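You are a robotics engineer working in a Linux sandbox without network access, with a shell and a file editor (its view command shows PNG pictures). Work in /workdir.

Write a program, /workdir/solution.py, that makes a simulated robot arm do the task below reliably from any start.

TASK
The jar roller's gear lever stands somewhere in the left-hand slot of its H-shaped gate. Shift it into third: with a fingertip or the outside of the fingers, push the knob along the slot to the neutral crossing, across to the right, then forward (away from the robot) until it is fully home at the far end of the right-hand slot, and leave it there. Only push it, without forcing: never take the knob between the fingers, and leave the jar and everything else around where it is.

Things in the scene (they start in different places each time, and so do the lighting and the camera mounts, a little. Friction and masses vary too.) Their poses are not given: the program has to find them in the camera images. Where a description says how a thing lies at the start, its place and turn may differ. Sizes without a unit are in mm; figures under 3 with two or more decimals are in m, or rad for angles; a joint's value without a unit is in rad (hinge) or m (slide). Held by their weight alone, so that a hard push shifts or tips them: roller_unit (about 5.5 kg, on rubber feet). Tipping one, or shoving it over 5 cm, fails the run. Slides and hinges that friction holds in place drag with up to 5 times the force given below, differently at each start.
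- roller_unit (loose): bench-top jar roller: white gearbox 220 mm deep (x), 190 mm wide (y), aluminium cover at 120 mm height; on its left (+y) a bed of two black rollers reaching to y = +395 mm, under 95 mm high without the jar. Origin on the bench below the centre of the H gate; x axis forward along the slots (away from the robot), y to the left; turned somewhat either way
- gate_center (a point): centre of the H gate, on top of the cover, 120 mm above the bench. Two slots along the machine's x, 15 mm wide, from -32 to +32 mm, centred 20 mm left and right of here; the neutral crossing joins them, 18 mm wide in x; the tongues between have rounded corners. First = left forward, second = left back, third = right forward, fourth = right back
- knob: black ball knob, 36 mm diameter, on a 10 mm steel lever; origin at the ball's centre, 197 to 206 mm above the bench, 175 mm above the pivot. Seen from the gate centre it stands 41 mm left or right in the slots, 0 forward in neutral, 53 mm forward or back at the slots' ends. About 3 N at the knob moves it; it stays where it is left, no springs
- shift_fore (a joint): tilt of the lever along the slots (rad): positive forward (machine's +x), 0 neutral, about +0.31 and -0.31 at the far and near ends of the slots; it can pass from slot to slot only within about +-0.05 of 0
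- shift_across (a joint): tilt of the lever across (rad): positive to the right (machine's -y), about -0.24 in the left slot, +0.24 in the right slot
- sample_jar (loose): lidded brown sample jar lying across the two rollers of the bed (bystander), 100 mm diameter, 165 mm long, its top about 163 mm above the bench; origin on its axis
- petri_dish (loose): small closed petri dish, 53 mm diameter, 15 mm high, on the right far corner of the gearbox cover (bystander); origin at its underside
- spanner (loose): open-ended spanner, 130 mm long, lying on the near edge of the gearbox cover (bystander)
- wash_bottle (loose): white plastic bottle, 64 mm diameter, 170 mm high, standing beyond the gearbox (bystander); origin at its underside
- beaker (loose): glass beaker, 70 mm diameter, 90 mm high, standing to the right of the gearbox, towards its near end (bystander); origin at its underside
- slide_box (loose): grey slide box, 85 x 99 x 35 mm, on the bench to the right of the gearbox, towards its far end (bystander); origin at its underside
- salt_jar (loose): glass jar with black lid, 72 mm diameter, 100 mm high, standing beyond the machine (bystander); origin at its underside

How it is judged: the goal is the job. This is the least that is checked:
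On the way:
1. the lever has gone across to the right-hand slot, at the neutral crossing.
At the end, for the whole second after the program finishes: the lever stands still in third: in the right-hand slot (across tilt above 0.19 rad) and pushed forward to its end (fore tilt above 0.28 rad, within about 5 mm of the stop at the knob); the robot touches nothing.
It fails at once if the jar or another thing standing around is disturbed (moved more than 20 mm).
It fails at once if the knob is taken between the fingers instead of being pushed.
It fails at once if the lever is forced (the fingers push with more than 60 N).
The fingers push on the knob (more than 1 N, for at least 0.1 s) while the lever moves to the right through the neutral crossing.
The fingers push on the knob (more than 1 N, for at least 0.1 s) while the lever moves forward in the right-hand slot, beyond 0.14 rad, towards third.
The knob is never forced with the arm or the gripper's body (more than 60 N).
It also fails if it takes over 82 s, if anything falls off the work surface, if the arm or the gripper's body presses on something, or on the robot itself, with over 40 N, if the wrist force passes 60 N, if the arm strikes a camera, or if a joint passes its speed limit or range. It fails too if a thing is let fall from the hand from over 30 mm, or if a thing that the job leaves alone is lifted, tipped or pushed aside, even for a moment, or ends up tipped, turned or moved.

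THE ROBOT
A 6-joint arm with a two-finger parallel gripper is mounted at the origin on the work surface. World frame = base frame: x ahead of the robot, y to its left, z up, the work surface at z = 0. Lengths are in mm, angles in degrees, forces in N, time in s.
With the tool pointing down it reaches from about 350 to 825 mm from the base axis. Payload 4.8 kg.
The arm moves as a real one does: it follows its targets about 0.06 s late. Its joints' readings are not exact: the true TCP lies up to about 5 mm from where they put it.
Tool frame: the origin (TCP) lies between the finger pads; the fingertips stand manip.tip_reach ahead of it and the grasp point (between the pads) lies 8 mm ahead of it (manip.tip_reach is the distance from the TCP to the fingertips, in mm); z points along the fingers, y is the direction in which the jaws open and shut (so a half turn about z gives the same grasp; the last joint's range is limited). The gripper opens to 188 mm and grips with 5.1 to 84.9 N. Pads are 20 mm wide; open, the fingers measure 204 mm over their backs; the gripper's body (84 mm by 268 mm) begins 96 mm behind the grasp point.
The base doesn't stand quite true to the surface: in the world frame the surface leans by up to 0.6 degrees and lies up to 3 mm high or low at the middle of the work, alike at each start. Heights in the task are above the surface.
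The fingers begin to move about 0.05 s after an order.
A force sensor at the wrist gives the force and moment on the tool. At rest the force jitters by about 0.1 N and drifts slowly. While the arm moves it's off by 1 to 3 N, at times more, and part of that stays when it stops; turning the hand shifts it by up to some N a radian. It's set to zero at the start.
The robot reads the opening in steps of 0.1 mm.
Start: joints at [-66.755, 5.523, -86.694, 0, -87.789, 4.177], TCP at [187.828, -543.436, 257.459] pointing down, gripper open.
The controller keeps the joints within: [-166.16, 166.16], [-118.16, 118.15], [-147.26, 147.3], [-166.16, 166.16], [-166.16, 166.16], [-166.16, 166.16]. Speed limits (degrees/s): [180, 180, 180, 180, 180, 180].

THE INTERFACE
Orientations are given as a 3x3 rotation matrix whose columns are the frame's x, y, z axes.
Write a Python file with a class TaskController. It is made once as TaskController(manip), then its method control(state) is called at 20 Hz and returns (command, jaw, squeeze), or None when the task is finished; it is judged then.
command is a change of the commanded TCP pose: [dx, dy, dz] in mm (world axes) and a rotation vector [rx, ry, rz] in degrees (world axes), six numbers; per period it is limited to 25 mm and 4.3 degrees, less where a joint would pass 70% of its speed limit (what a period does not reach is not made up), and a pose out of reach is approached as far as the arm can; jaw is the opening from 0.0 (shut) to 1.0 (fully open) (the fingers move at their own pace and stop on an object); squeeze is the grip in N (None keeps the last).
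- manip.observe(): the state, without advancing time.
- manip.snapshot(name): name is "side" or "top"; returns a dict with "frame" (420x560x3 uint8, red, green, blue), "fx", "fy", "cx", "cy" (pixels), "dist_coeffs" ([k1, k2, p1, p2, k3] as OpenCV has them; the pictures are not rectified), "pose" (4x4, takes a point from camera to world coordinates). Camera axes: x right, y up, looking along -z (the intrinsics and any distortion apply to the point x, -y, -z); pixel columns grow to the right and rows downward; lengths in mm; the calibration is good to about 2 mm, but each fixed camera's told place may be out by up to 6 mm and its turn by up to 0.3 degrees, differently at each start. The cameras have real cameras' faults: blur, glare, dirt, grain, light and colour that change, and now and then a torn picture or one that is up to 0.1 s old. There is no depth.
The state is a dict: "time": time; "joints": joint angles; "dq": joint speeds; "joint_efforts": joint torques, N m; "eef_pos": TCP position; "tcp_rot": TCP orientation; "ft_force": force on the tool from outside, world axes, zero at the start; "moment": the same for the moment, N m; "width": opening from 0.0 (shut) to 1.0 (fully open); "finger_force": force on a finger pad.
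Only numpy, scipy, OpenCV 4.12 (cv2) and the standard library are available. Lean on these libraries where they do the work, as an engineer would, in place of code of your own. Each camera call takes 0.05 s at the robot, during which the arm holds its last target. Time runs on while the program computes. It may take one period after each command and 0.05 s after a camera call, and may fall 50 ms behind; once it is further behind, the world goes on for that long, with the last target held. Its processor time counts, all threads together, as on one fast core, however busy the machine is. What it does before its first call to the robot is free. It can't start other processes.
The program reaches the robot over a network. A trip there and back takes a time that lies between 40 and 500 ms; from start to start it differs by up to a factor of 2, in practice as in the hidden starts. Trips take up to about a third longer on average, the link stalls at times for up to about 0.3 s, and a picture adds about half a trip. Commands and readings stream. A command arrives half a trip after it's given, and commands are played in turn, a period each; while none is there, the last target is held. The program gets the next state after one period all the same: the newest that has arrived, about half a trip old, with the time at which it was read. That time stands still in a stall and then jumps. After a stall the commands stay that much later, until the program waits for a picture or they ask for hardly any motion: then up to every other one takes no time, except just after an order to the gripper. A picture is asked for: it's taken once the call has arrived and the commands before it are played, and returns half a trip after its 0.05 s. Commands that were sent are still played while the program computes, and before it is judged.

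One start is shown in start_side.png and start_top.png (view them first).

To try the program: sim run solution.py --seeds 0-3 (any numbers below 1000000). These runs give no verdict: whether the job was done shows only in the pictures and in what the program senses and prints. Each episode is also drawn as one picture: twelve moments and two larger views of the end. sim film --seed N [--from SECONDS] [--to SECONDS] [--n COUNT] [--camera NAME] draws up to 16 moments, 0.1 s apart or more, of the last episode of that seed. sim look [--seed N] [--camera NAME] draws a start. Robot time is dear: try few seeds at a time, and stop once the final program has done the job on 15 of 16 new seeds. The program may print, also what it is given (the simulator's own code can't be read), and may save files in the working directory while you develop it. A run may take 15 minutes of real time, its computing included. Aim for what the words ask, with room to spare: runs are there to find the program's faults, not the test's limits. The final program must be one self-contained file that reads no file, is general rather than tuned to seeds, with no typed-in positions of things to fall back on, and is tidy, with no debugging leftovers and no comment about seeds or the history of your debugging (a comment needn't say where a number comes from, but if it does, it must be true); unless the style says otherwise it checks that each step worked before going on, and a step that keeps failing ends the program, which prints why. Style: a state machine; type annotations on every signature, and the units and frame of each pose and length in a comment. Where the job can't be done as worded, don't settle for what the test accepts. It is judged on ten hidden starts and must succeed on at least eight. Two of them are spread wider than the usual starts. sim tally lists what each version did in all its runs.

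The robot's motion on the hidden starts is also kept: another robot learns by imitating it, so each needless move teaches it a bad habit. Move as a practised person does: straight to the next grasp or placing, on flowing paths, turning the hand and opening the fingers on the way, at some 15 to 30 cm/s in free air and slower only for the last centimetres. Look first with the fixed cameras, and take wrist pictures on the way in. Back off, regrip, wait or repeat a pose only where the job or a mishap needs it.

View /workdir/start_side.png

View /workdir/start_top.png

```bash
cd /workdir; ls -la; sim --help; sim run --help; sim look --help; sim film --help; nproc; python3 -c "import cv2,scipy,numpy;print(cv2.__version__,scipy.__version__,numpy.__version__)"
```

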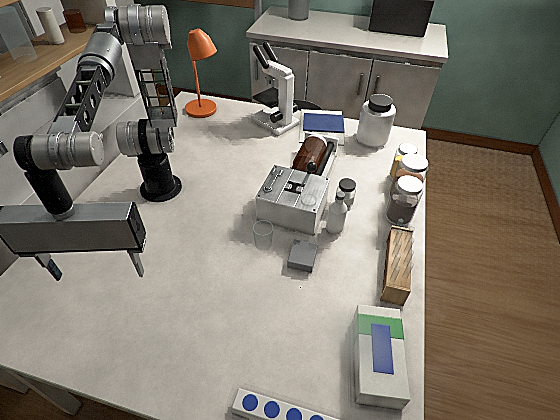

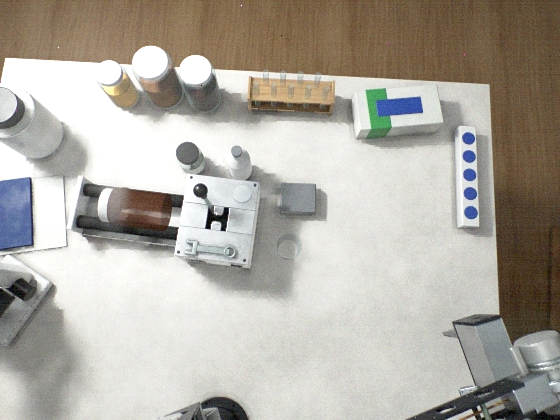

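```text
total 840
drwxr-xr-x  3 agent agent   4096 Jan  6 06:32 .
drwxr-xr-x 23 root  root    4096 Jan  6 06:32 ..
drwxr-xr-x  2 agent agent   4096 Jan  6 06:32 pics
-rw-r--r--  1 agent agent 443407 Jan  1  1970 start_side.png
-rw-r--r--  1 agent agent 397691 Jan  1  1970 start_top.png
usage: sim [-h] {run,look,film,tally} ...

positional arguments:
  {run,look,film,tally}

options:
  -h, --help            show this help message and exit
usage: sim run [-h] [--seeds SEEDS] [--film] program

positional arguments:
  program

options:
  -h, --help     show this help message and exit
  --seeds SEEDS
  --film
usage: sim look [-h] [--seed SEED] [--camera CAMERA]

options:
  -h, --help       show this help message and exit
  --seed SEED
  --camera CAMERA
usage: sim film [-h] [--seed SEED] [--from START] [--to STOP] [--n N]
                [--camera CAMERA]

options:
  -h, --help       show this help message and exit
  --seed SEED
  --from START
  --to STOP
  --n N
  --camera CAMERA
4
4.12.0 1.16.1 2.3.5
```

```bash
cd /workdir; for s in 1 2 3; do sim look --seed $s; done; ls pics; sim tally
python3 -c "
import cv2
a=cv2.imread('start_top.png')[130:290,140:300];b=cv2.imread('start_side.png')[120:280,220:380]
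cv2.imwrite('z.png',cv2.resize(cv2.hconcat([a,b]),None,fx=5,fy=5,interpolation=cv2.INTER_CUBIC))"
```

View /workdir/z.png

```text
picture: /workdir/pics/look_1.png
picture: /workdir/pics/look_2.png
picture: /workdir/pics/look_3.png
look_1.png
look_2.png
look_3.png
no runs yet
```

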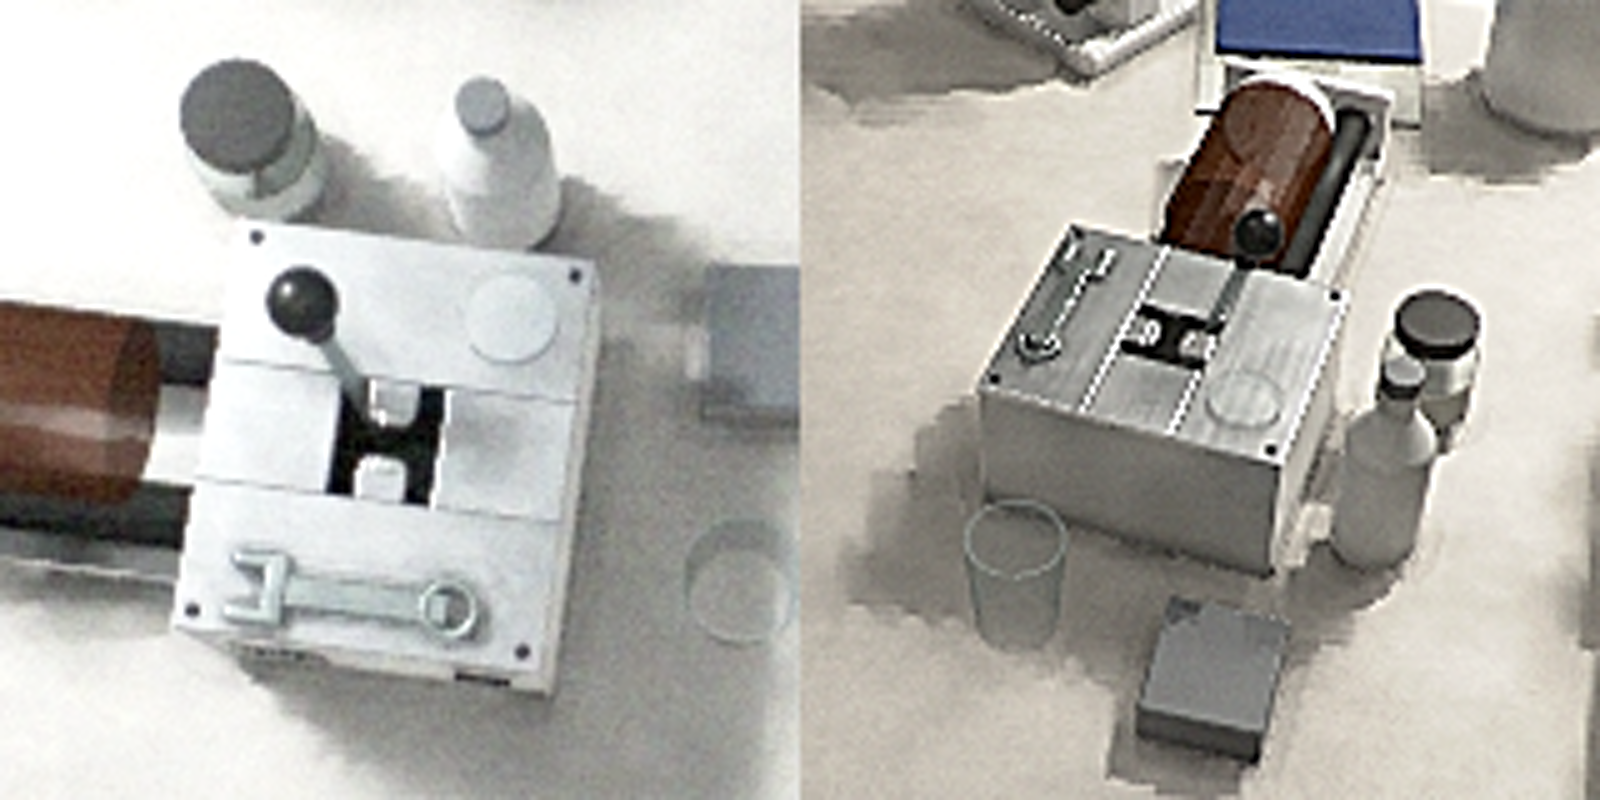

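View /workdir/pics/look_1.png

View /workdir/pics/look_2.png

View /workdir/pics/look_3.png

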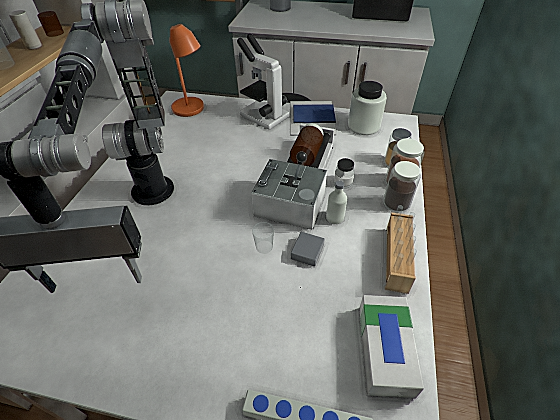

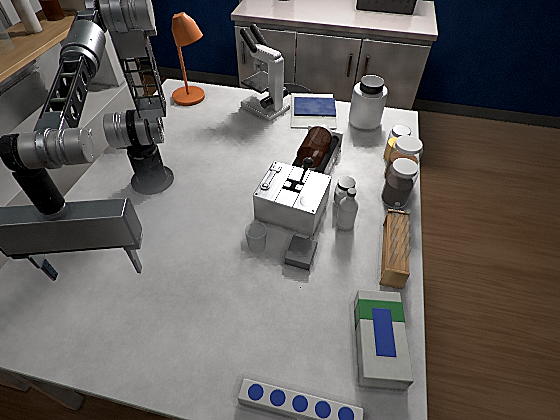

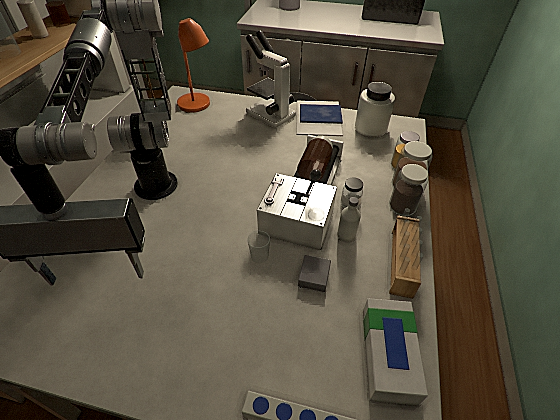

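```bash
cd /workdir; mkdir -p data; cat > grab.py <<'E'
import pickle, os, numpy as np
class TaskController:
    def __init__(s, manip):
        s.m=manip; s.n=0
        s.d={'state':manip.observe(),'tip':manip.tip_reach,'shots':[]}
        for k in range(2):
            for c in('top','side'):
                s.d['shots'].append((c,manip.snapshot(c),manip.observe()['time']))
        print(manip.tip_reach,[x[2] for x in s.d['shots']])
        pickle.dump(s.d,open('data/g%02d.pkl'%len(os.listdir('data')),'wb'))
    def control(s,st):
        s.n+=1
        if s.n>1: return None
        return np.zeros(6),1.0,None
E
time sim run grab.py --seeds 0-7; ls data pics; python3 -c "
import pickle,numpy as np
np.set_printoptions(precision=3,suppress=True)
d=pickle.load(open('data/g00.pkl','rb'));print(d['state'])
for c,s,t in d['shots'][:2]: print(c,{k:v for k,v in s.items() if k!='frame'})"
```

```text
seed 0: ran (2.38 s)
  peaks (forces smoothed over 0.04 s; joint_speed as a share of its limit): {'wrist_N': 0.02, 'joint_speed': 0.0}
  printed:
    19.0 [0.175, 0.425, 0.6583, 0.9083]
seed 1: ran (2.5 s)
  peaks (forces smoothed over 0.04 s; joint_speed as a share of its limit): {'wrist_N': 0.02, 'joint_speed': 0.0}
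  printed:
    19.0 [0.1917, 0.4667, 0.7417, 1.0]
seed 2: ran (2.17 s)
  peaks (forces smoothed over 0.04 s; joint_speed as a share of its limit): {'wrist_N': 0.02, 'joint_speed': 0.0}
  printed:
    19.0 [0.1417, 0.3333, 0.5167, 0.7167]
seed 3: ran (2.36 s)
  peaks (forces smoothed over 0.04 s; joint_speed as a share of its limit): {'wrist_N': 0.02, 'joint_speed': 0.0}
  printed:
    19.0 [0.175, 0.4083, 0.65, 0.8833]
seed 4: ran (2.17 s)
  peaks (forces smoothed over 0.04 s; joint_speed as a share of its limit): {'wrist_N': 0.02, 'joint_speed': 0.0}
  printed:
    19.0 [0.15, 0.3417, 0.5333, 0.725]
seed 5: ran (2.36 s)
  peaks (forces smoothed over 0.04 s; joint_speed as a share of its limit): {'wrist_N': 0.02, 'joint_speed': 0.0}
  printed:
    19.0 [0.175, 0.4083, 0.6417, 0.8833]
seed 6: ran (2.35 s)
  peaks (forces smoothed over 0.04 s; joint_speed as a share of its limit): {'wrist_N': 0.02, 'joint_speed': 0.0}
  printed:
    19.0 [0.175, 0.4083, 0.6417, 0.875]
seed 7: ran (2.12 s)
  peaks (forces smoothed over 0.04 s; joint_speed as a share of its limit): {'wrist_N': 0.02, 'joint_speed': 0.0}
  printed:
    19.0 [0.1417, 0.3167, 0.5, 0.6667]
seed 0 drawn, picture: /workdir/pics/film_8_0.png
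seed 1 drawn, picture: /workdir/pics/film_8_1.png
seed 2 drawn, picture: /workdir/pics/film_8_2.png
seed 3 drawn, picture: /workdir/pics/film_8_3.png
seed 4 drawn, picture: /workdir/pics/film_8_4.png
seed 5 drawn, picture: /workdir/pics/film_8_5.png
seed 6 drawn, picture: /workdir/pics/film_8_6.png
seed 7 drawn, picture: /workdir/pics/film_8_7.png
8 run
data:
g00.pkl
g01.pkl
g02.pkl
g03.pkl
g04.pkl
g05.pkl
g06.pkl
g07.pkl

pics:
film_8_0.png
film_8_1.png
film_8_2.png
film_8_3.png
film_8_4.png
film_8_5.png
film_8_6.png
film_8_7.png
look_1.png
look_2.png
look_3.png
{'time': 0.0, 'joints': array([-66.61 ,   5.803, -86.704,   0.261, -87.585,   4.208]), 'dq': array([-0.036,  0.027,  0.081,  0.033, -0.032, -0.023]), 'joint_efforts': array([ -0.204, -22.537,  25.815,  -1.214,  -0.243,  -0.001]), 'eef_pos': array([ 191.162, -543.453,  254.329]), 'tcp_rot': array([[ 0.328, -0.945,  0.004],
       [-0.945, -0.328,  0.003],
       [-0.002, -0.004, -1.   ]]), 'ft_force': array([0., 0., 0.]), 'moment': array([-0.011,  0.002,  0.008]), 'finger_force': 0.0, 'width': 0.9996811224489796}
top {'fx': 445.46250000000003, 'fy': 445.46250000000003, 'cx': 277.575, 'cy': 215.7125, 'dist_coeffs': array([-0.,  0.,  0.,  0.,  0.]), 'pose': array([[   0.023,    0.984,   -0.179,  314.328],
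       [  -1.   ,    0.021,   -0.014, -135.996],
       [  -0.01 ,    0.179,    0.984, 1285.425],
       [   0.   ,    0.   ,    0.   ,    1.   ]])}
side {'fx': 361.74833333333333, 'fy': 361.74833333333333, 'cx': 279.5, 'cy': 209.5, 'dist_coeffs': array([-0.,  0.,  0.,  0.,  0.]), 'pose': array([[   0.971,   -0.182,    0.152,  699.394],
       [   0.237,    0.705,   -0.669, -889.837],
       [   0.015,    0.686,    0.728,  955.955],
       [   0.   ,    0.   ,    0.   ,    1.   ]])}

real	0m37.721s
user	0m0.032s
sys	0m0.004s
```

```bash
cd /workdir; cat > mont.py <<'E'
import pickle,numpy as np,cv2,glob
for ci,(nm,box) in enumerate((('top',(110,310,120,320)),('side',(110,270,220,380)))):
    T=[]
    for f in sorted(glob.glob('data/g*.pkl')):
        d=pickle.load(open(f,'rb'));im=d['shots'][ci][1]['frame'][box[0]:box[1],box[2]:box[3],::-1]
        T.append(cv2.resize(im,(480,480),interpolation=cv2.INTER_CUBIC));print(d['shots'][ci][1]['dist_coeffs'],d['shots'][ci][1]['pose'][:3,3])
    cv2.imwrite(nm+'.png',cv2.vconcat([cv2.hconcat(T[:4]),cv2.hconcat(T[4:8])]))
E
python3 mont.py
```

View /workdir/top.png

View /workdir/side.png

View /workdir/pics/film_8_0.png

```text
[-0.0003  0.      0.      0.      0.    ] [ 314.32781673 -135.99589955 1285.42476498]
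[-0.0003  0.      0.      0.      0.    ] [ 289.91809351 -136.12882727 1279.0133872 ]
[-0.0003  0.      0.      0.      0.    ] [ 301.30536471 -119.19409755 1284.47674072]
[-0.0003  0.      0.      0.      0.    ] [ 307.58842954 -146.62110968 1258.05130036]
[-0.0003  0.      0.      0.      0.    ] [ 290.94782505 -149.24459671 1282.36032547]
[-0.0003  0.      0.      0.      0.    ] [ 327.08813866 -150.25904139 1272.72046162]
[-0.0003  0.      0.      0.      0.    ] [ 299.94079988 -124.25181823 1270.19852748]
[-0.0003  0.      0.      0.      0.    ] [ 286.83961554 -145.49473051 1262.96917099]
[-0.  0.  0.  0.  0.] [ 699.39448595 -889.83665311  955.95546976]
[-0.  0.  0.  0.  0.] [ 719.30695925 -899.41474589  969.79792074]
[-0.  0.  0.  0.  0.] [ 715.41031439 -895.56658812  991.53961972]
[-0.  0.  0.  0.  0.] [ 719.85321935 -913.68847449  955.32876976]
[-0.  0.  0.  0.  0.] [ 734.82635803 -926.61346188  984.35873698]
[-0.  0.  0.  0.  0.] [ 719.90150735 -913.17706419  968.59310667]
[-0.  0.  0.  0.  0.] [ 702.29007187 -902.74626494  975.09739278]
[-0.  0.  0.  0.  0.] [ 701.25316837 -918.0256286   975.60319454]
```

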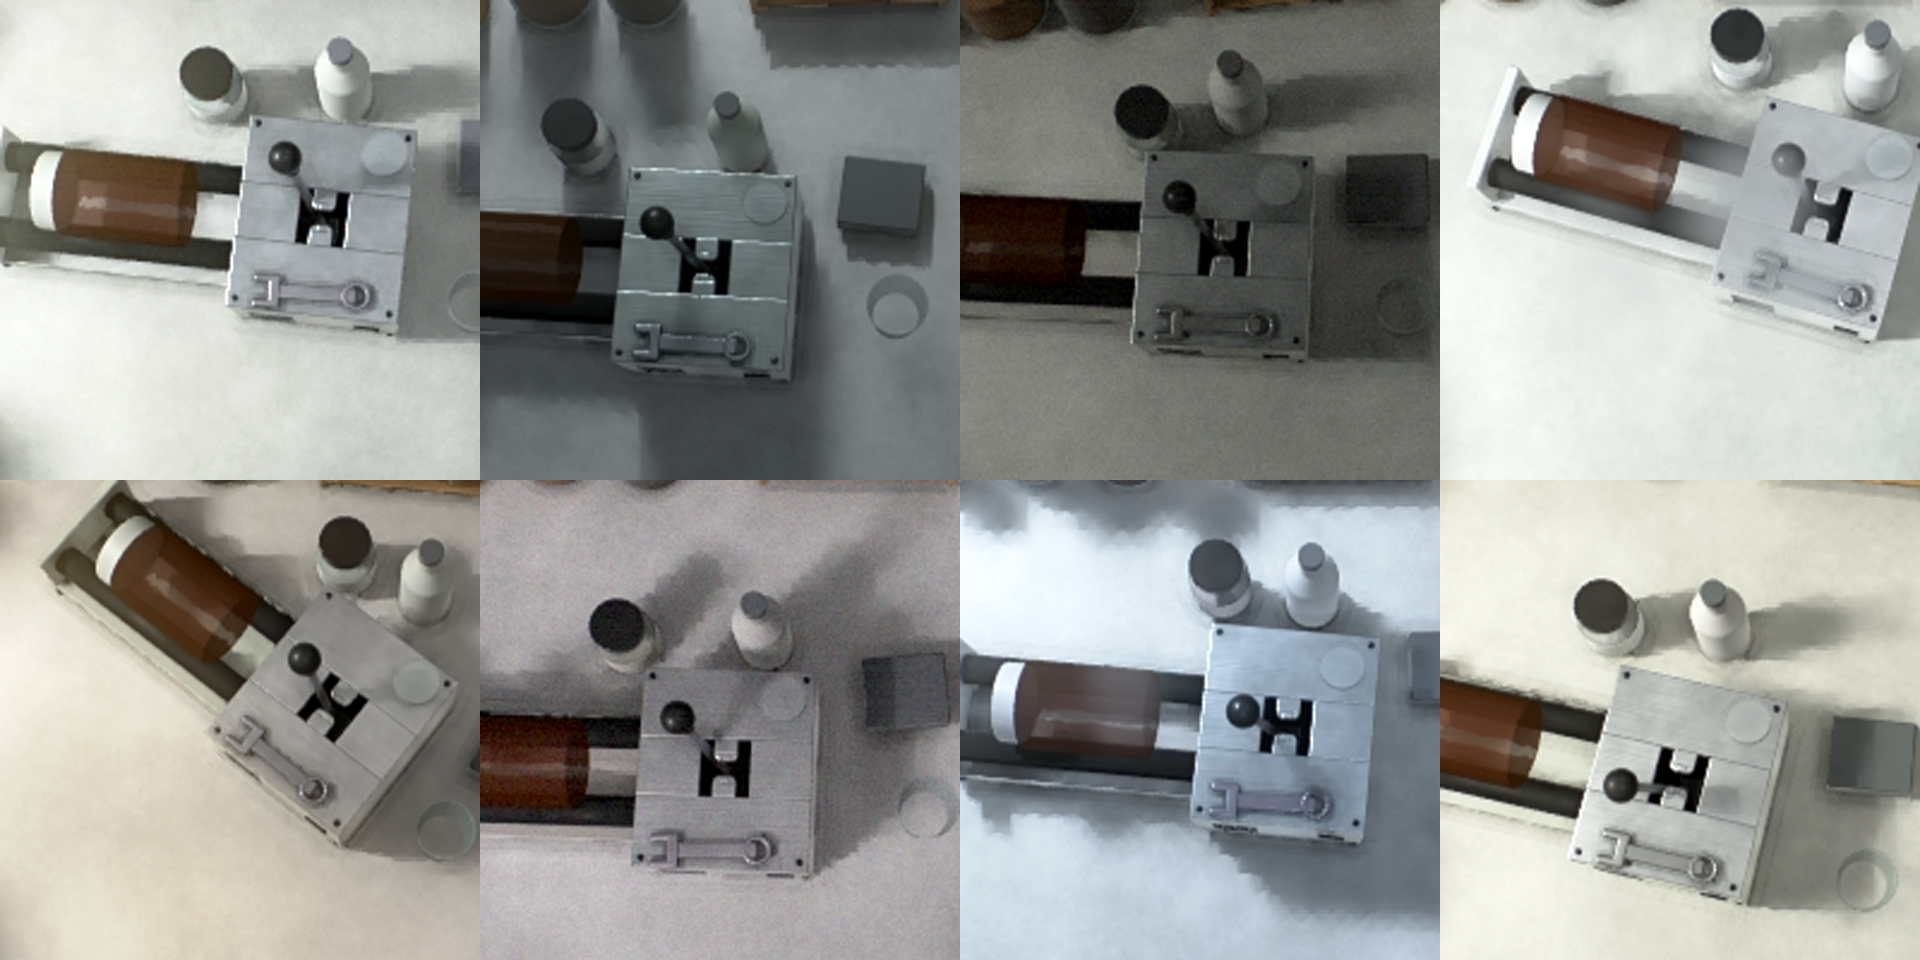

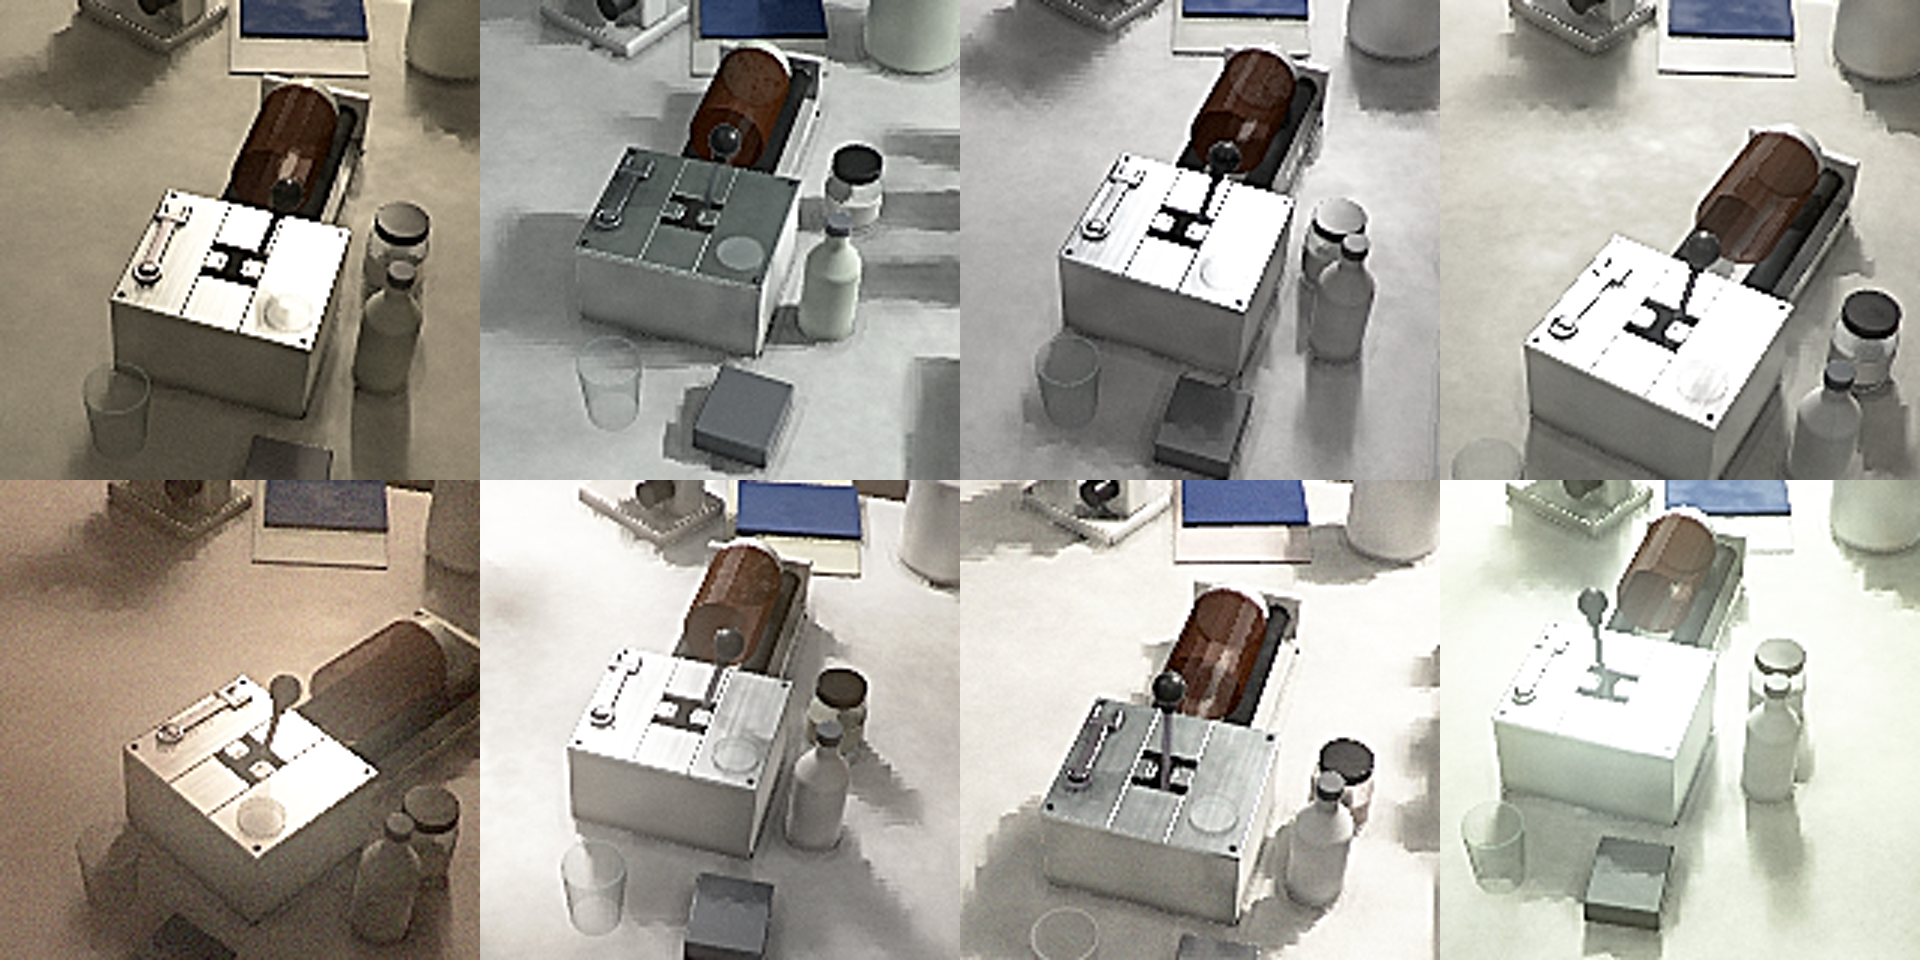

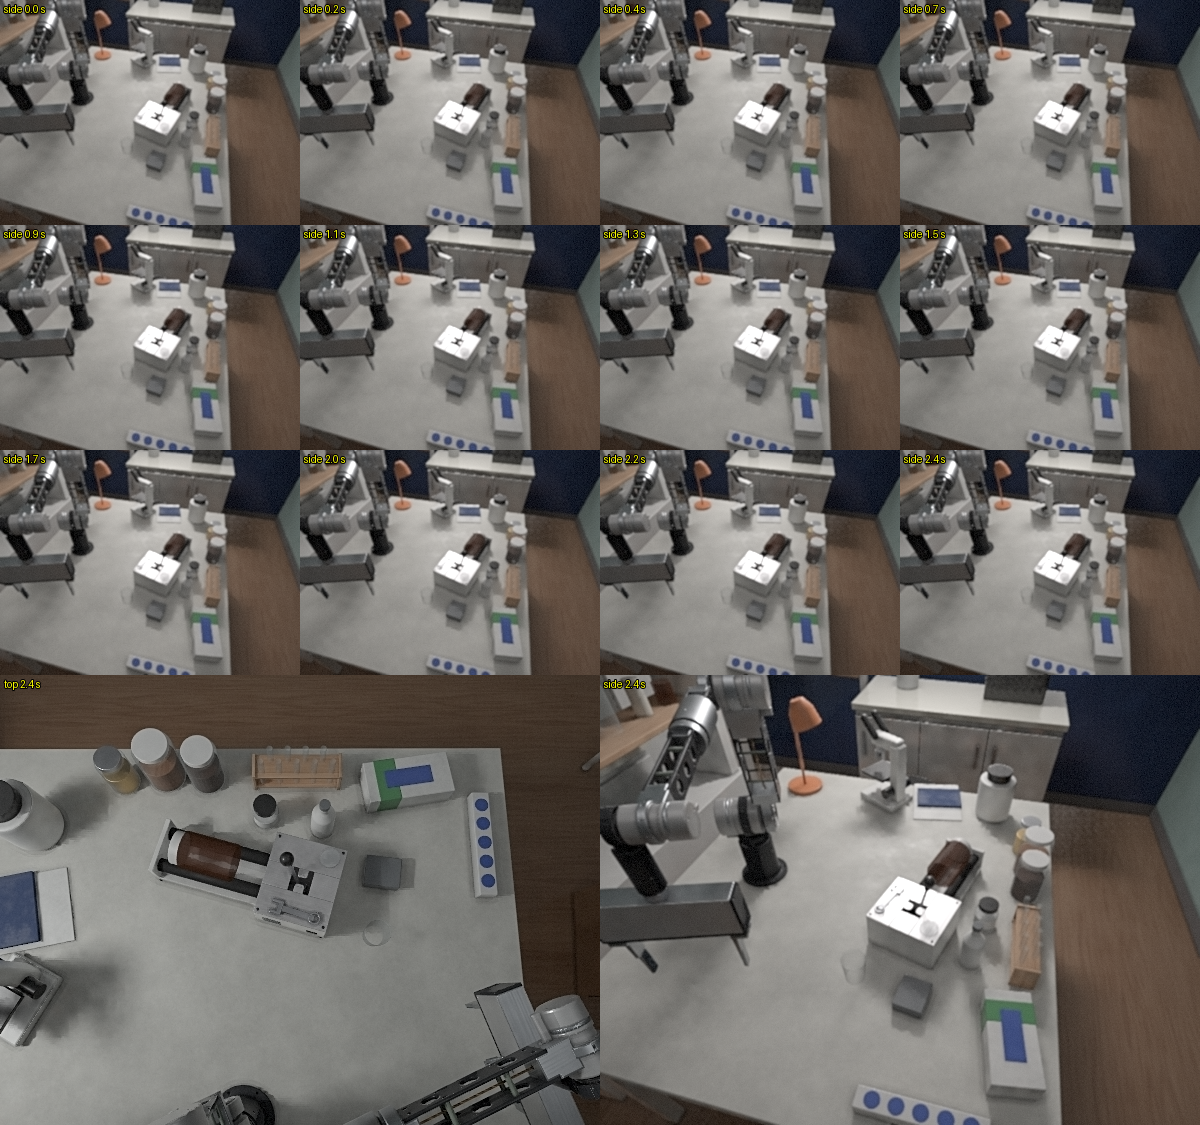

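```bash
cd /workdir; cat > p0.py <<'E'
import pickle,numpy as np,cv2,glob,time
def proj(s,P):
    T=s['pose'];c=(P-T[:3,3])@T[:3,:3]
    return np.stack([s['fx']*c[...,0]/-c[...,2]+s['cx'],s['fy']*c[...,1]/c[...,2]+s['cy']],-1)
def rect(s,img,x,y,yaw,xs,ys,z=120):
    X,Y=np.meshgrid(xs,ys,indexing='ij');c,n=np.cos(yaw),np.sin(yaw)
    uv=proj(s,np.stack([x+c*X-n*Y,y+n*X+c*Y,X*0+z],-1)).astype('f4')
    return cv2.remap(img,uv[...,0],uv[...,1],cv2.INTER_CUBIC)
def tpl(yaw,r=2.5,h=50):
    g=np.arange(-h,h+.1,r);X,Y=np.meshgrid(g,g,indexing='ij');c,n=np.cos(yaw),np.sin(yaw)
    x,y=abs(c*X+n*Y),abs(-n*X+c*Y)
    d=np.minimum(np.maximum(x-32,abs(y-20)-7.5),np.maximum(x-9,y-20))
    return np.clip(.5+d/4,0,1).astype('f4')
for ci in (0,1):
  T=[]
  for f in sorted(glob.glob('data/g*.pkl')):
    s=pickle.load(open(f,'rb'))['shots'][ci][1];g=cv2.cvtColor(s['frame'],cv2.COLOR_RGB2GRAY).astype('f4')
    xs=np.arange(300,900,2.5);ys=np.arange(-400,400,2.5);R=rect(s,g,0,0,0,xs,ys);b=[]
    t=time.time()
    for yaw in np.radians(np.arange(-60,61,2)):
        m=cv2.matchTemplate(R,tpl(yaw),cv2.TM_CCOEFF_NORMED);_,v,_,l=cv2.minMaxLoc(m);b.append((v,xs[l[1]]+50,ys[l[0]]+50,yaw))
    v,x,y,yaw=max(b);print(round(v,2),x,y,np.degrees(yaw).round(),time.time()-t)
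    a=np.arange(120,-120,-.5);T.append(rect(s,s['frame'][...,::-1].copy(),x,y,yaw,a,a))
  cv2.imwrite('r%d.png'%ci,cv2.vconcat([cv2.hconcat(T[:4]),cv2.hconcat(T[4:8])]))
E
python3 p0.py
```

View /workdir/r0.png

View /workdir/r1.png

```text
0.89 567.5 -55.0 -6.0 0.10026288032531738
0.83 537.5 40.0 -6.0 0.12016701698303223
0.85 572.5 -15.0 -8.0 0.10295891761779785
0.87 595.0 -150.0 -16.0 0.10455632209777832
0.86 572.5 -72.5 -32.0 0.09866642951965332
0.88 510.0 0.0 -2.0 0.10231852531433105
0.8 547.5 -85.0 -6.0 0.14314508438110352
0.9 475.0 25.0 -6.0 0.14320158958435059
0.87 570.0 -55.0 -4.0 0.11305594444274902
0.74 545.0 27.5 -6.0 0.09978771209716797
0.88 570.0 -12.5 -8.0 0.09972882270812988
0.9 587.5 -147.5 -16.0 0.10045194625854492
0.86 572.5 -70.0 -32.0 0.10229325294494629
0.87 515.0 5.0 0.0 0.09816670417785645
0.79 547.5 -82.5 -4.0 0.10045337677001953
0.85 472.5 30.0 -6.0 0.10063004493713379
```

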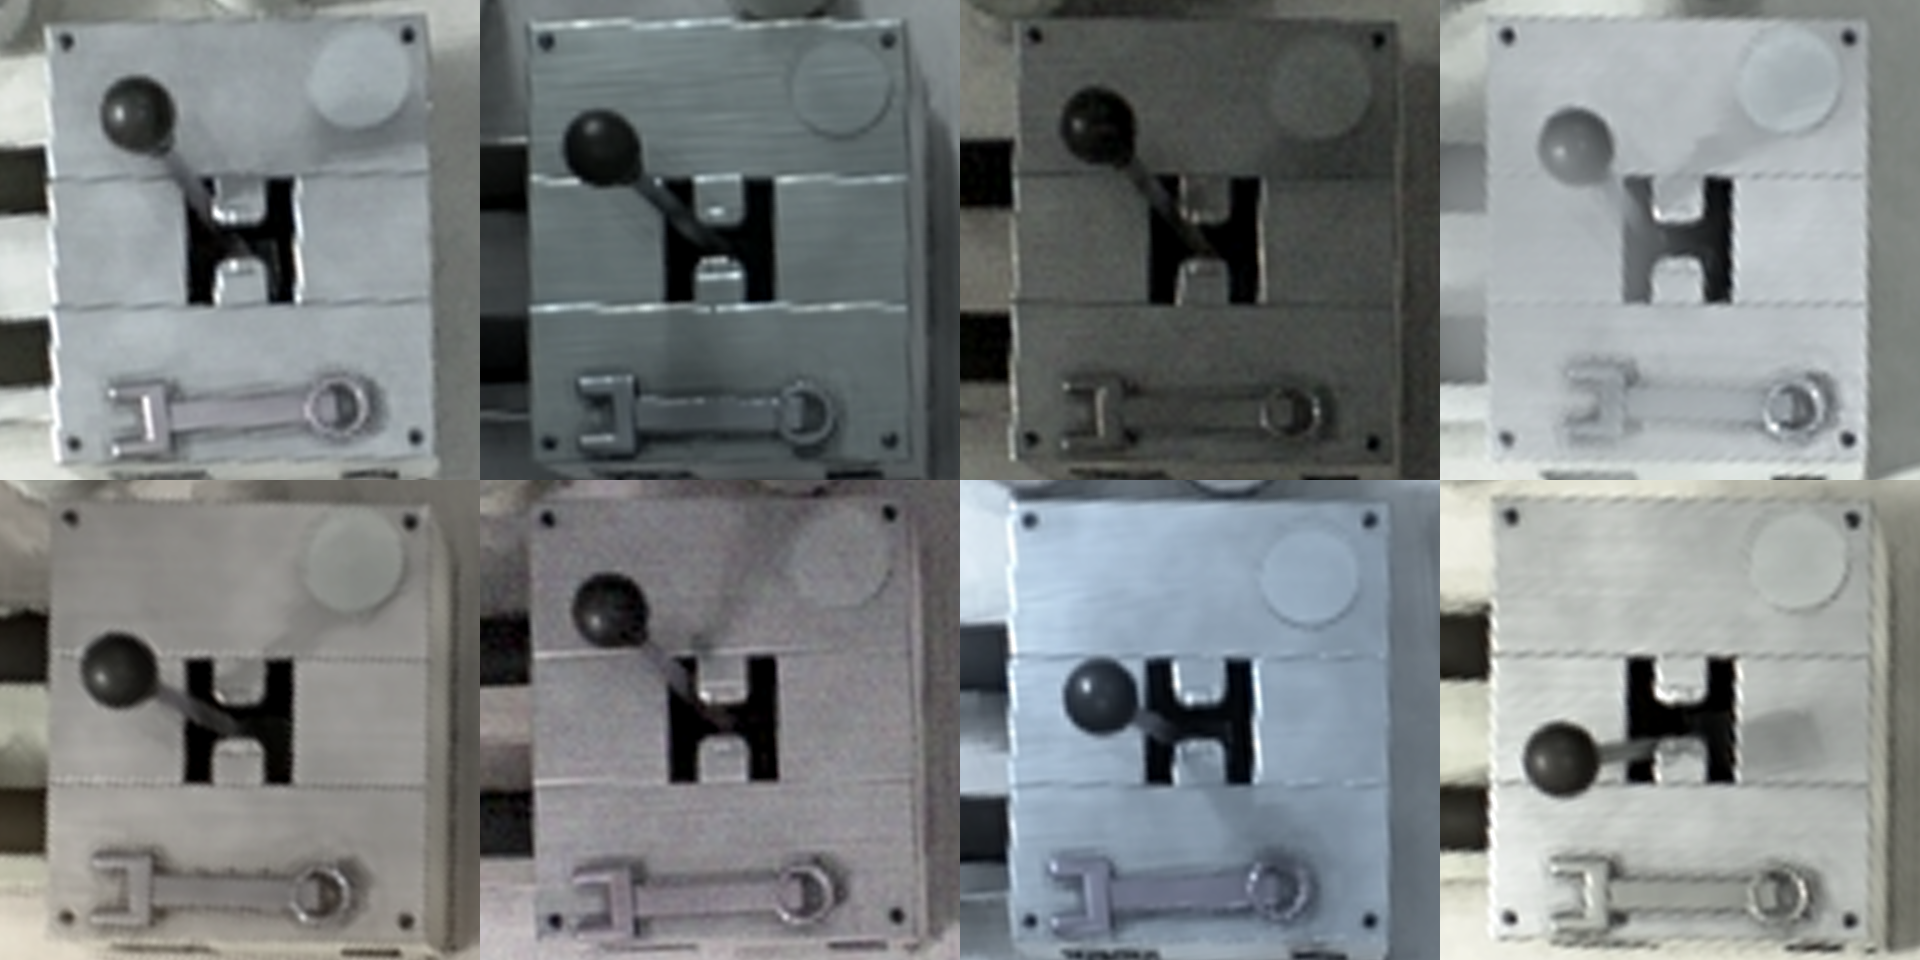

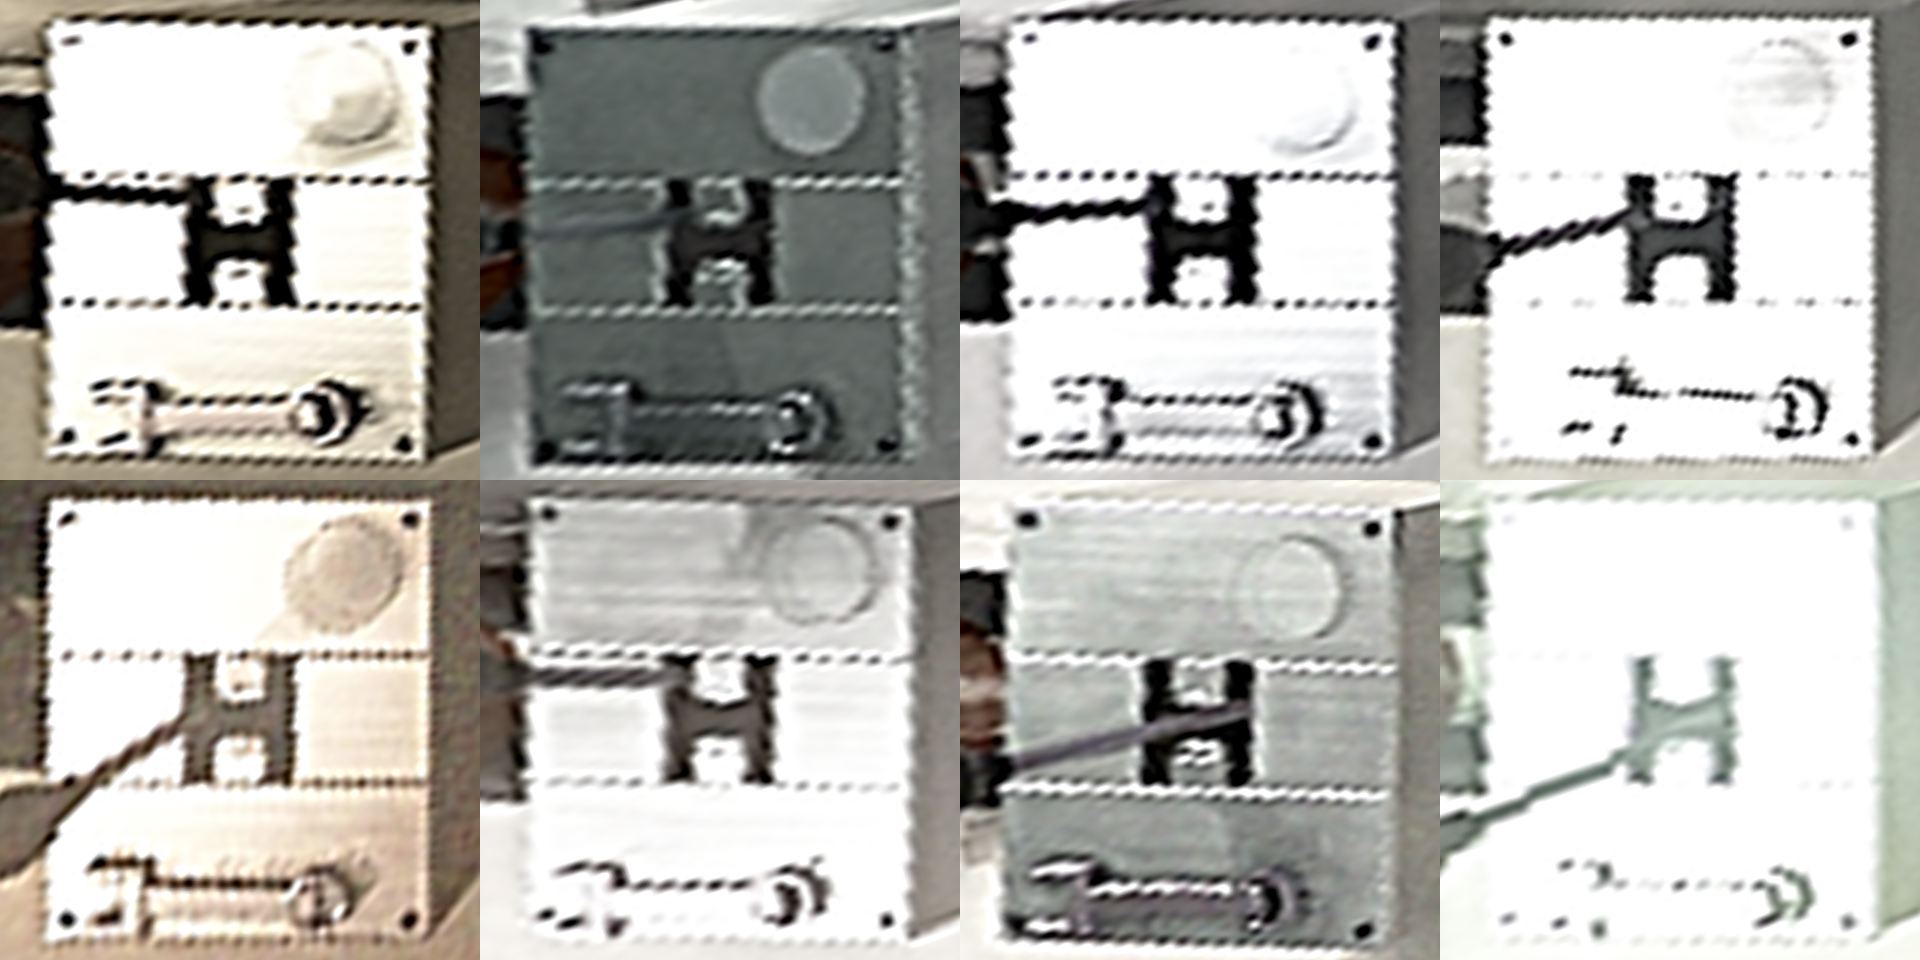

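```bash
cd /workdir; cat > vis.py <<'E'
from __future__ import annotations

from dataclasses import dataclass
from enum import Enum, auto
from typing import Any, Optional

import cv2
import numpy as np
from scipy.interpolate import BSpline
from scipy.ndimage import map_coordinates
from scipy.optimize import minimize
from scipy.spatial.transform import Rotation

# The machine. Lengths in mm, gate frame.
COVER_Z = 120.0
PIVOT_Z = 35.5
LEVER_LENGTH = 175.0
KNOB_RADIUS = 18.0
SLOT_Y = 41.0  # the knob's distance from the middle when in a slot
SLOT_END = 53.0  # the knob's distance from neutral at a slot's end
SCREWS = np.array([[100.0, 85.0], [100.0, -85.0], [-100.0, 85.0], [-100.0, -85.0]])

# Vision.
SEARCH_X = (300.0, 880.0)  # mm, world frame: where the gate is looked for
SEARCH_Y = (-420.0, 420.0)
MIN_GATE_MATCH = 0.55  # correlation
MIN_KNOB_MATCH = 0.6  # correlation


def grid(xs: np.ndarray, ys: np.ndarray) -> np.ndarray:
    """All pairs (x, y), as an array of shape (len(xs), len(ys), 2)."""
    return np.stack(np.meshgrid(xs, ys, indexing="ij"), axis=-1)


def at_height(xy: np.ndarray, z: float | np.ndarray) -> np.ndarray:
    """Points (..., 3) from places (..., 2) and heights; mm, any one frame."""
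    return np.concatenate([xy, np.broadcast_to(z, xy.shape[:-1])[..., None]], axis=-1)


def correlation(samples: np.ndarray, pattern: np.ndarray) -> np.ndarray:
    """Normalised correlation of grey values with a pattern, along the last axis."""
    a = samples - samples.mean(axis=-1, keepdims=True)
    b = pattern - pattern.mean()
    noise = 4.0 * a.shape[-1]  # keeps a blank patch from matching
    return a @ b / np.sqrt(((a * a).sum(axis=-1) + noise) * (b @ b))


@dataclass
class Gate:
    """The gate frame's pose in the world frame."""

    x: float  # mm
    y: float  # mm
    yaw: float  # rad

    @property
    def rot(self) -> np.ndarray:
        """The gate frame's axes, as columns, in the world frame."""
        c, s = np.cos(self.yaw), np.sin(self.yaw)
        return np.array([[c, -s, 0.0], [s, c, 0.0], [0.0, 0.0, 1.0]])

    def to_world(self, points: np.ndarray) -> np.ndarray:
        """Points (..., 3) in mm, from the gate frame to the world frame."""
        return points @ self.rot.T + [self.x, self.y, 0.0]

    def from_world(self, points: np.ndarray) -> np.ndarray:
        """Points (..., 3) in mm, from the world frame to the gate frame."""
        return (points - [self.x, self.y, 0.0]) @ self.rot


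class View:
    """One undistorted grey picture with its calibration."""

    def __init__(self, shot: dict[str, Any]) -> None:
        self.k = np.array([[shot["fx"], 0, shot["cx"]], [0, shot["fy"], shot["cy"]], [0, 0, 1.0]])
        self.pose = np.asarray(shot["pose"], float)  # camera to world, mm
        grey = cv2.cvtColor(shot["frame"], cv2.COLOR_RGB2GRAY).astype(np.float32)
        grey = cv2.undistort(grey, self.k, np.asarray(shot["dist_coeffs"], float))
        self.grey = cv2.GaussianBlur(grey, (0, 0), 0.6)

    def sample(self, points: np.ndarray) -> np.ndarray:
        """Grey values seen at points (..., 3); mm, world frame."""
        camera = (points - self.pose[:3, 3]) @ self.pose[:3, :3] * [1.0, -1.0, -1.0]
        pixels = (camera / camera[..., 2:]) @ self.k.T
        return map_coordinates(self.grey, [pixels[..., 1], pixels[..., 0]], order=1, mode="nearest")


def gate_pattern(xy: np.ndarray) -> np.ndarray:
    """The cover's look, 0 in the H and 1 on the metal, at places (..., 2); mm, gate frame."""
    x, y = np.abs(xy[..., 0]), np.abs(xy[..., 1])
    slot = np.maximum(x - 32.0, np.abs(y - 20.0) - 7.5)
    crossing = np.maximum(x - 9.0, y - 20.0)
    return np.clip(0.5 + np.minimum(slot, crossing) / 5.0, 0.0, 1.0)


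def search_gate(view: View) -> Gate:
    """The rough pose of the best match for the H anywhere on the bench."""
    step, half = 3.0, 48.0  # mm
    xs, ys = np.arange(*SEARCH_X, step), np.arange(*SEARCH_Y, step)
    plan = view.sample(at_height(grid(xs, ys), COVER_Z))
    span = np.arange(-half, half + 1.0, step)
    patch = at_height(grid(span, span), 0.0)
    matches = []
    for yaw in np.radians(np.arange(-72.0, 73.0, 6.0)):
        template = gate_pattern(Gate(0.0, 0.0, yaw).from_world(patch)).astype(np.float32)
        _, score, _, (col, row) = cv2.minMaxLoc(cv2.matchTemplate(plan, template, cv2.TM_CCOEFF_NORMED))
        matches.append((score, xs[row] + half, ys[col] + half, yaw))
    return Gate(*max(matches)[1:])


def fit_gate(view: View, guess: Gate, reach: float) -> tuple[Gate, float]:
    """Fit the H and the cover's corner screws within about reach (mm) of a guess.

    Returns the pose and how well the H matches there.
    """
    span = np.arange(-42.0, 43.0, 3.0)
    h_points = at_height(grid(span, span).reshape(-1, 2), COVER_Z)
    h_look = gate_pattern(h_points)
    span = np.arange(-6.0, 7.0, 2.0)
    spot = grid(span, span).reshape(-1, 2)
    screw_points = at_height(SCREWS[:, None] + spot, COVER_Z + 1.0)
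    screw_look = -np.exp(-(spot**2).sum(axis=1) / 18.0)

    def pose(p: np.ndarray) -> Gate:
        """The guess, moved by p: x and y in mm (world frame) and yaw in degrees."""
        return Gate(guess.x + p[0], guess.y + p[1], guess.yaw + np.radians(p[2]))

    def h_match(p: np.ndarray) -> float:
        return float(correlation(view.sample(pose(p).to_world(h_points)), h_look))

    def cost(p: np.ndarray) -> float:
        screws = correlation(view.sample(pose(p).to_world(screw_points)), screw_look)
        return -h_match(p) - 0.5 * float(np.maximum(screws, 0.0).mean())

    shifts = np.arange(-reach, reach + 1.0, 3.0)
    shift = max(at_height(grid(shifts, shifts).reshape(-1, 2), 0.0), key=h_match)
    start = min((shift + [0.0, 0.0, turn] for turn in np.arange(-8.0, 8.1, 1.0)), key=cost)
    simplex = np.vstack([start, start + np.diag([1.5, 1.5, 0.7])])
    options = {"initial_simplex": simplex, "xatol": 0.05, "fatol": 1e-3}
    best = minimize(cost, start, method="Nelder-Mead", options=options).x
    return pose(best), h_match(best)


def find_knob(view: View, gate: Gate, xs: np.ndarray, ys: np.ndarray) -> tuple[np.ndarray, float]:
    """The knob's place (x, y) among xs by ys (mm, gate frame), and how well it matches."""
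    sight = gate.to_world(np.array([0.0, 0.0, PIVOT_Z + LEVER_LENGTH])) - view.pose[:3, 3]
    across_sight = np.linalg.svd(sight[None])[2][1:]
    radii, angles = grid(KNOB_RADIUS + np.array([-6.0, -3.0, 3.0, 6.0]),
                         np.linspace(0.0, 2.0 * np.pi, 20, endpoint=False)).reshape(-1, 2).T
    rings = (radii * [np.cos(angles), np.sin(angles)]).T @ across_sight  # mm, world axes
    look = np.tanh((radii - KNOB_RADIUS) / 3.0)

    def best_of(places: np.ndarray) -> tuple[np.ndarray, float]:
        heights = PIVOT_Z + np.sqrt(LEVER_LENGTH**2 - (places**2).sum(axis=1))
        centres = gate.to_world(at_height(places, heights))
        scores = correlation(view.sample(centres[:, None] + rings), look)
        return places[np.argmax(scores)], float(scores.max())

    rough, _ = best_of(grid(xs, ys).reshape(-1, 2))
    span = np.arange(-2.0, 2.1, 0.4)
    return best_of(rough + grid(span, span).reshape(-1, 2))
E
cat > t1.py <<'E'
import pickle,glob,time
from vis import *
np.set_printoptions(precision=1,suppress=True)
for f in sorted(glob.glob('data/g*.pkl')):
  sh=pickle.load(open(f,'rb'))['shots']
  for k in (0,2):
    t=time.process_time()
    v=View(sh[k][1]);g,m=fit_gate(v,search_gate(v),3);kn,km=find_knob(v,g,np.arange(-58,59,2.5),np.arange(-48,49,2.5))
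    w=View(sh[k+1][1]);g2,m2=fit_gate(w,g,21);t=time.process_time()-t
    k2,km2=find_knob(w,g2,np.arange(-58,59,2.5),np.arange(36,47,2.5))
    print(f[-6:-4],np.array([g.x,g.y,np.degrees(g.yaw)]),'%.2f'%m,kn,'%.2f'%km,'| side',np.array([g2.x-g.x,g2.y-g.y,np.degrees(g2.yaw-g.yaw)]),'%.2f'%m2,k2,'%.2f t%.2f'%(km2,t))
E
python3 t1.py
```

```text
00 [567.5 -55.3  -4.9] 0.92 [41.6 39.1] 0.93 | side [ 1.6  0.8 -0. ] 0.93 [-2.2 34. ] 0.44 t0.22
00 [567.5 -55.3  -4.9] 0.92 [41.6 39.1] 0.92 | side [ 1.6  0.8 -0. ] 0.93 [-2.2 34. ] 0.44 t0.18
01 [536.4  40.8  -5.6] 0.90 [26.2 38.7] 0.93 | side [  6.3 -12.3   0. ] 0.86 [59. 34.] 0.50 t0.21
01 [536.4  40.8  -5.6] 0.90 [26.2 38.7] 0.93 | side [  6.3 -12.3   0. ] 0.86 [59. 34.] 0.52 t0.16
02 [572.3 -16.9  -8.6] 0.91 [33.3 39.1] 0.93 | side [-2.3  3.2  0.4] 0.93 [ 7. 34.] 0.48 t0.21
02 [572.3 -17.   -8.6] 0.91 [33.3 39.1] 0.93 | side [-2.4  3.3  0.4] 0.93 [ 7. 34.] 0.48 t0.17
03 [ 596.1 -149.1  -16.1] 0.90 [22.8 40.8] 0.92 | side [-7.8  1.2  0.3] 0.94 [20.8 34. ] 0.62 t0.16
03 [ 596.1 -149.1  -16.1] 0.90 [22.8 40.8] 0.92 | side [-7.8  1.2  0.3] 0.95 [20.8 34. ] 0.62 t0.15
04 [572.9 -71.9 -32.7] 0.95 [ 7.8 38.7] 0.95 | side [0.3 1.6 0.5] 0.92 [ 8.7 37.2] 0.85 t0.18
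04 [572.9 -71.9 -32.7] 0.95 [ 7.8 38.7] 0.94 | side [0.3 1.6 0.5] 0.92 [ 8.7 37.2] 0.85 t0.15
05 [511.1  -1.3  -1. ] 0.93 [37.  39.9] 0.95 | side [5.2 6.6 0.2] 0.92 [-1.7 48. ] 0.40 t0.18
05 [511.1  -1.3  -1. ] 0.94 [37.4 39.9] 0.95 | side [5.3 6.6 0.2] 0.92 [-1.7 48. ] 0.41 t0.17
06 [546.9 -84.6  -6. ] 0.86 [-6.8 42.4] 0.83 | side [-1.6  3.8  0.6] 0.89 [-6.8 34. ] 0.55 t0.20
06 [546.9 -84.6  -6. ] 0.86 [-6.8 42.4] 0.83 | side [-1.7  3.8  0.5] 0.90 [-6.8 34. ] 0.56 t0.16
07 [475.5  24.6  -6.4] 0.93 [-31.3  40.3] 0.94 | side [-3.   5.3  0.1] 0.89 [-28.9  36.5] 0.85 t0.18
07 [475.5  24.6  -6.4] 0.93 [-31.3  40.3] 0.94 | side [-3.   5.3  0.1] 0.90 [-28.4  35.2] 0.84 t0.16
```

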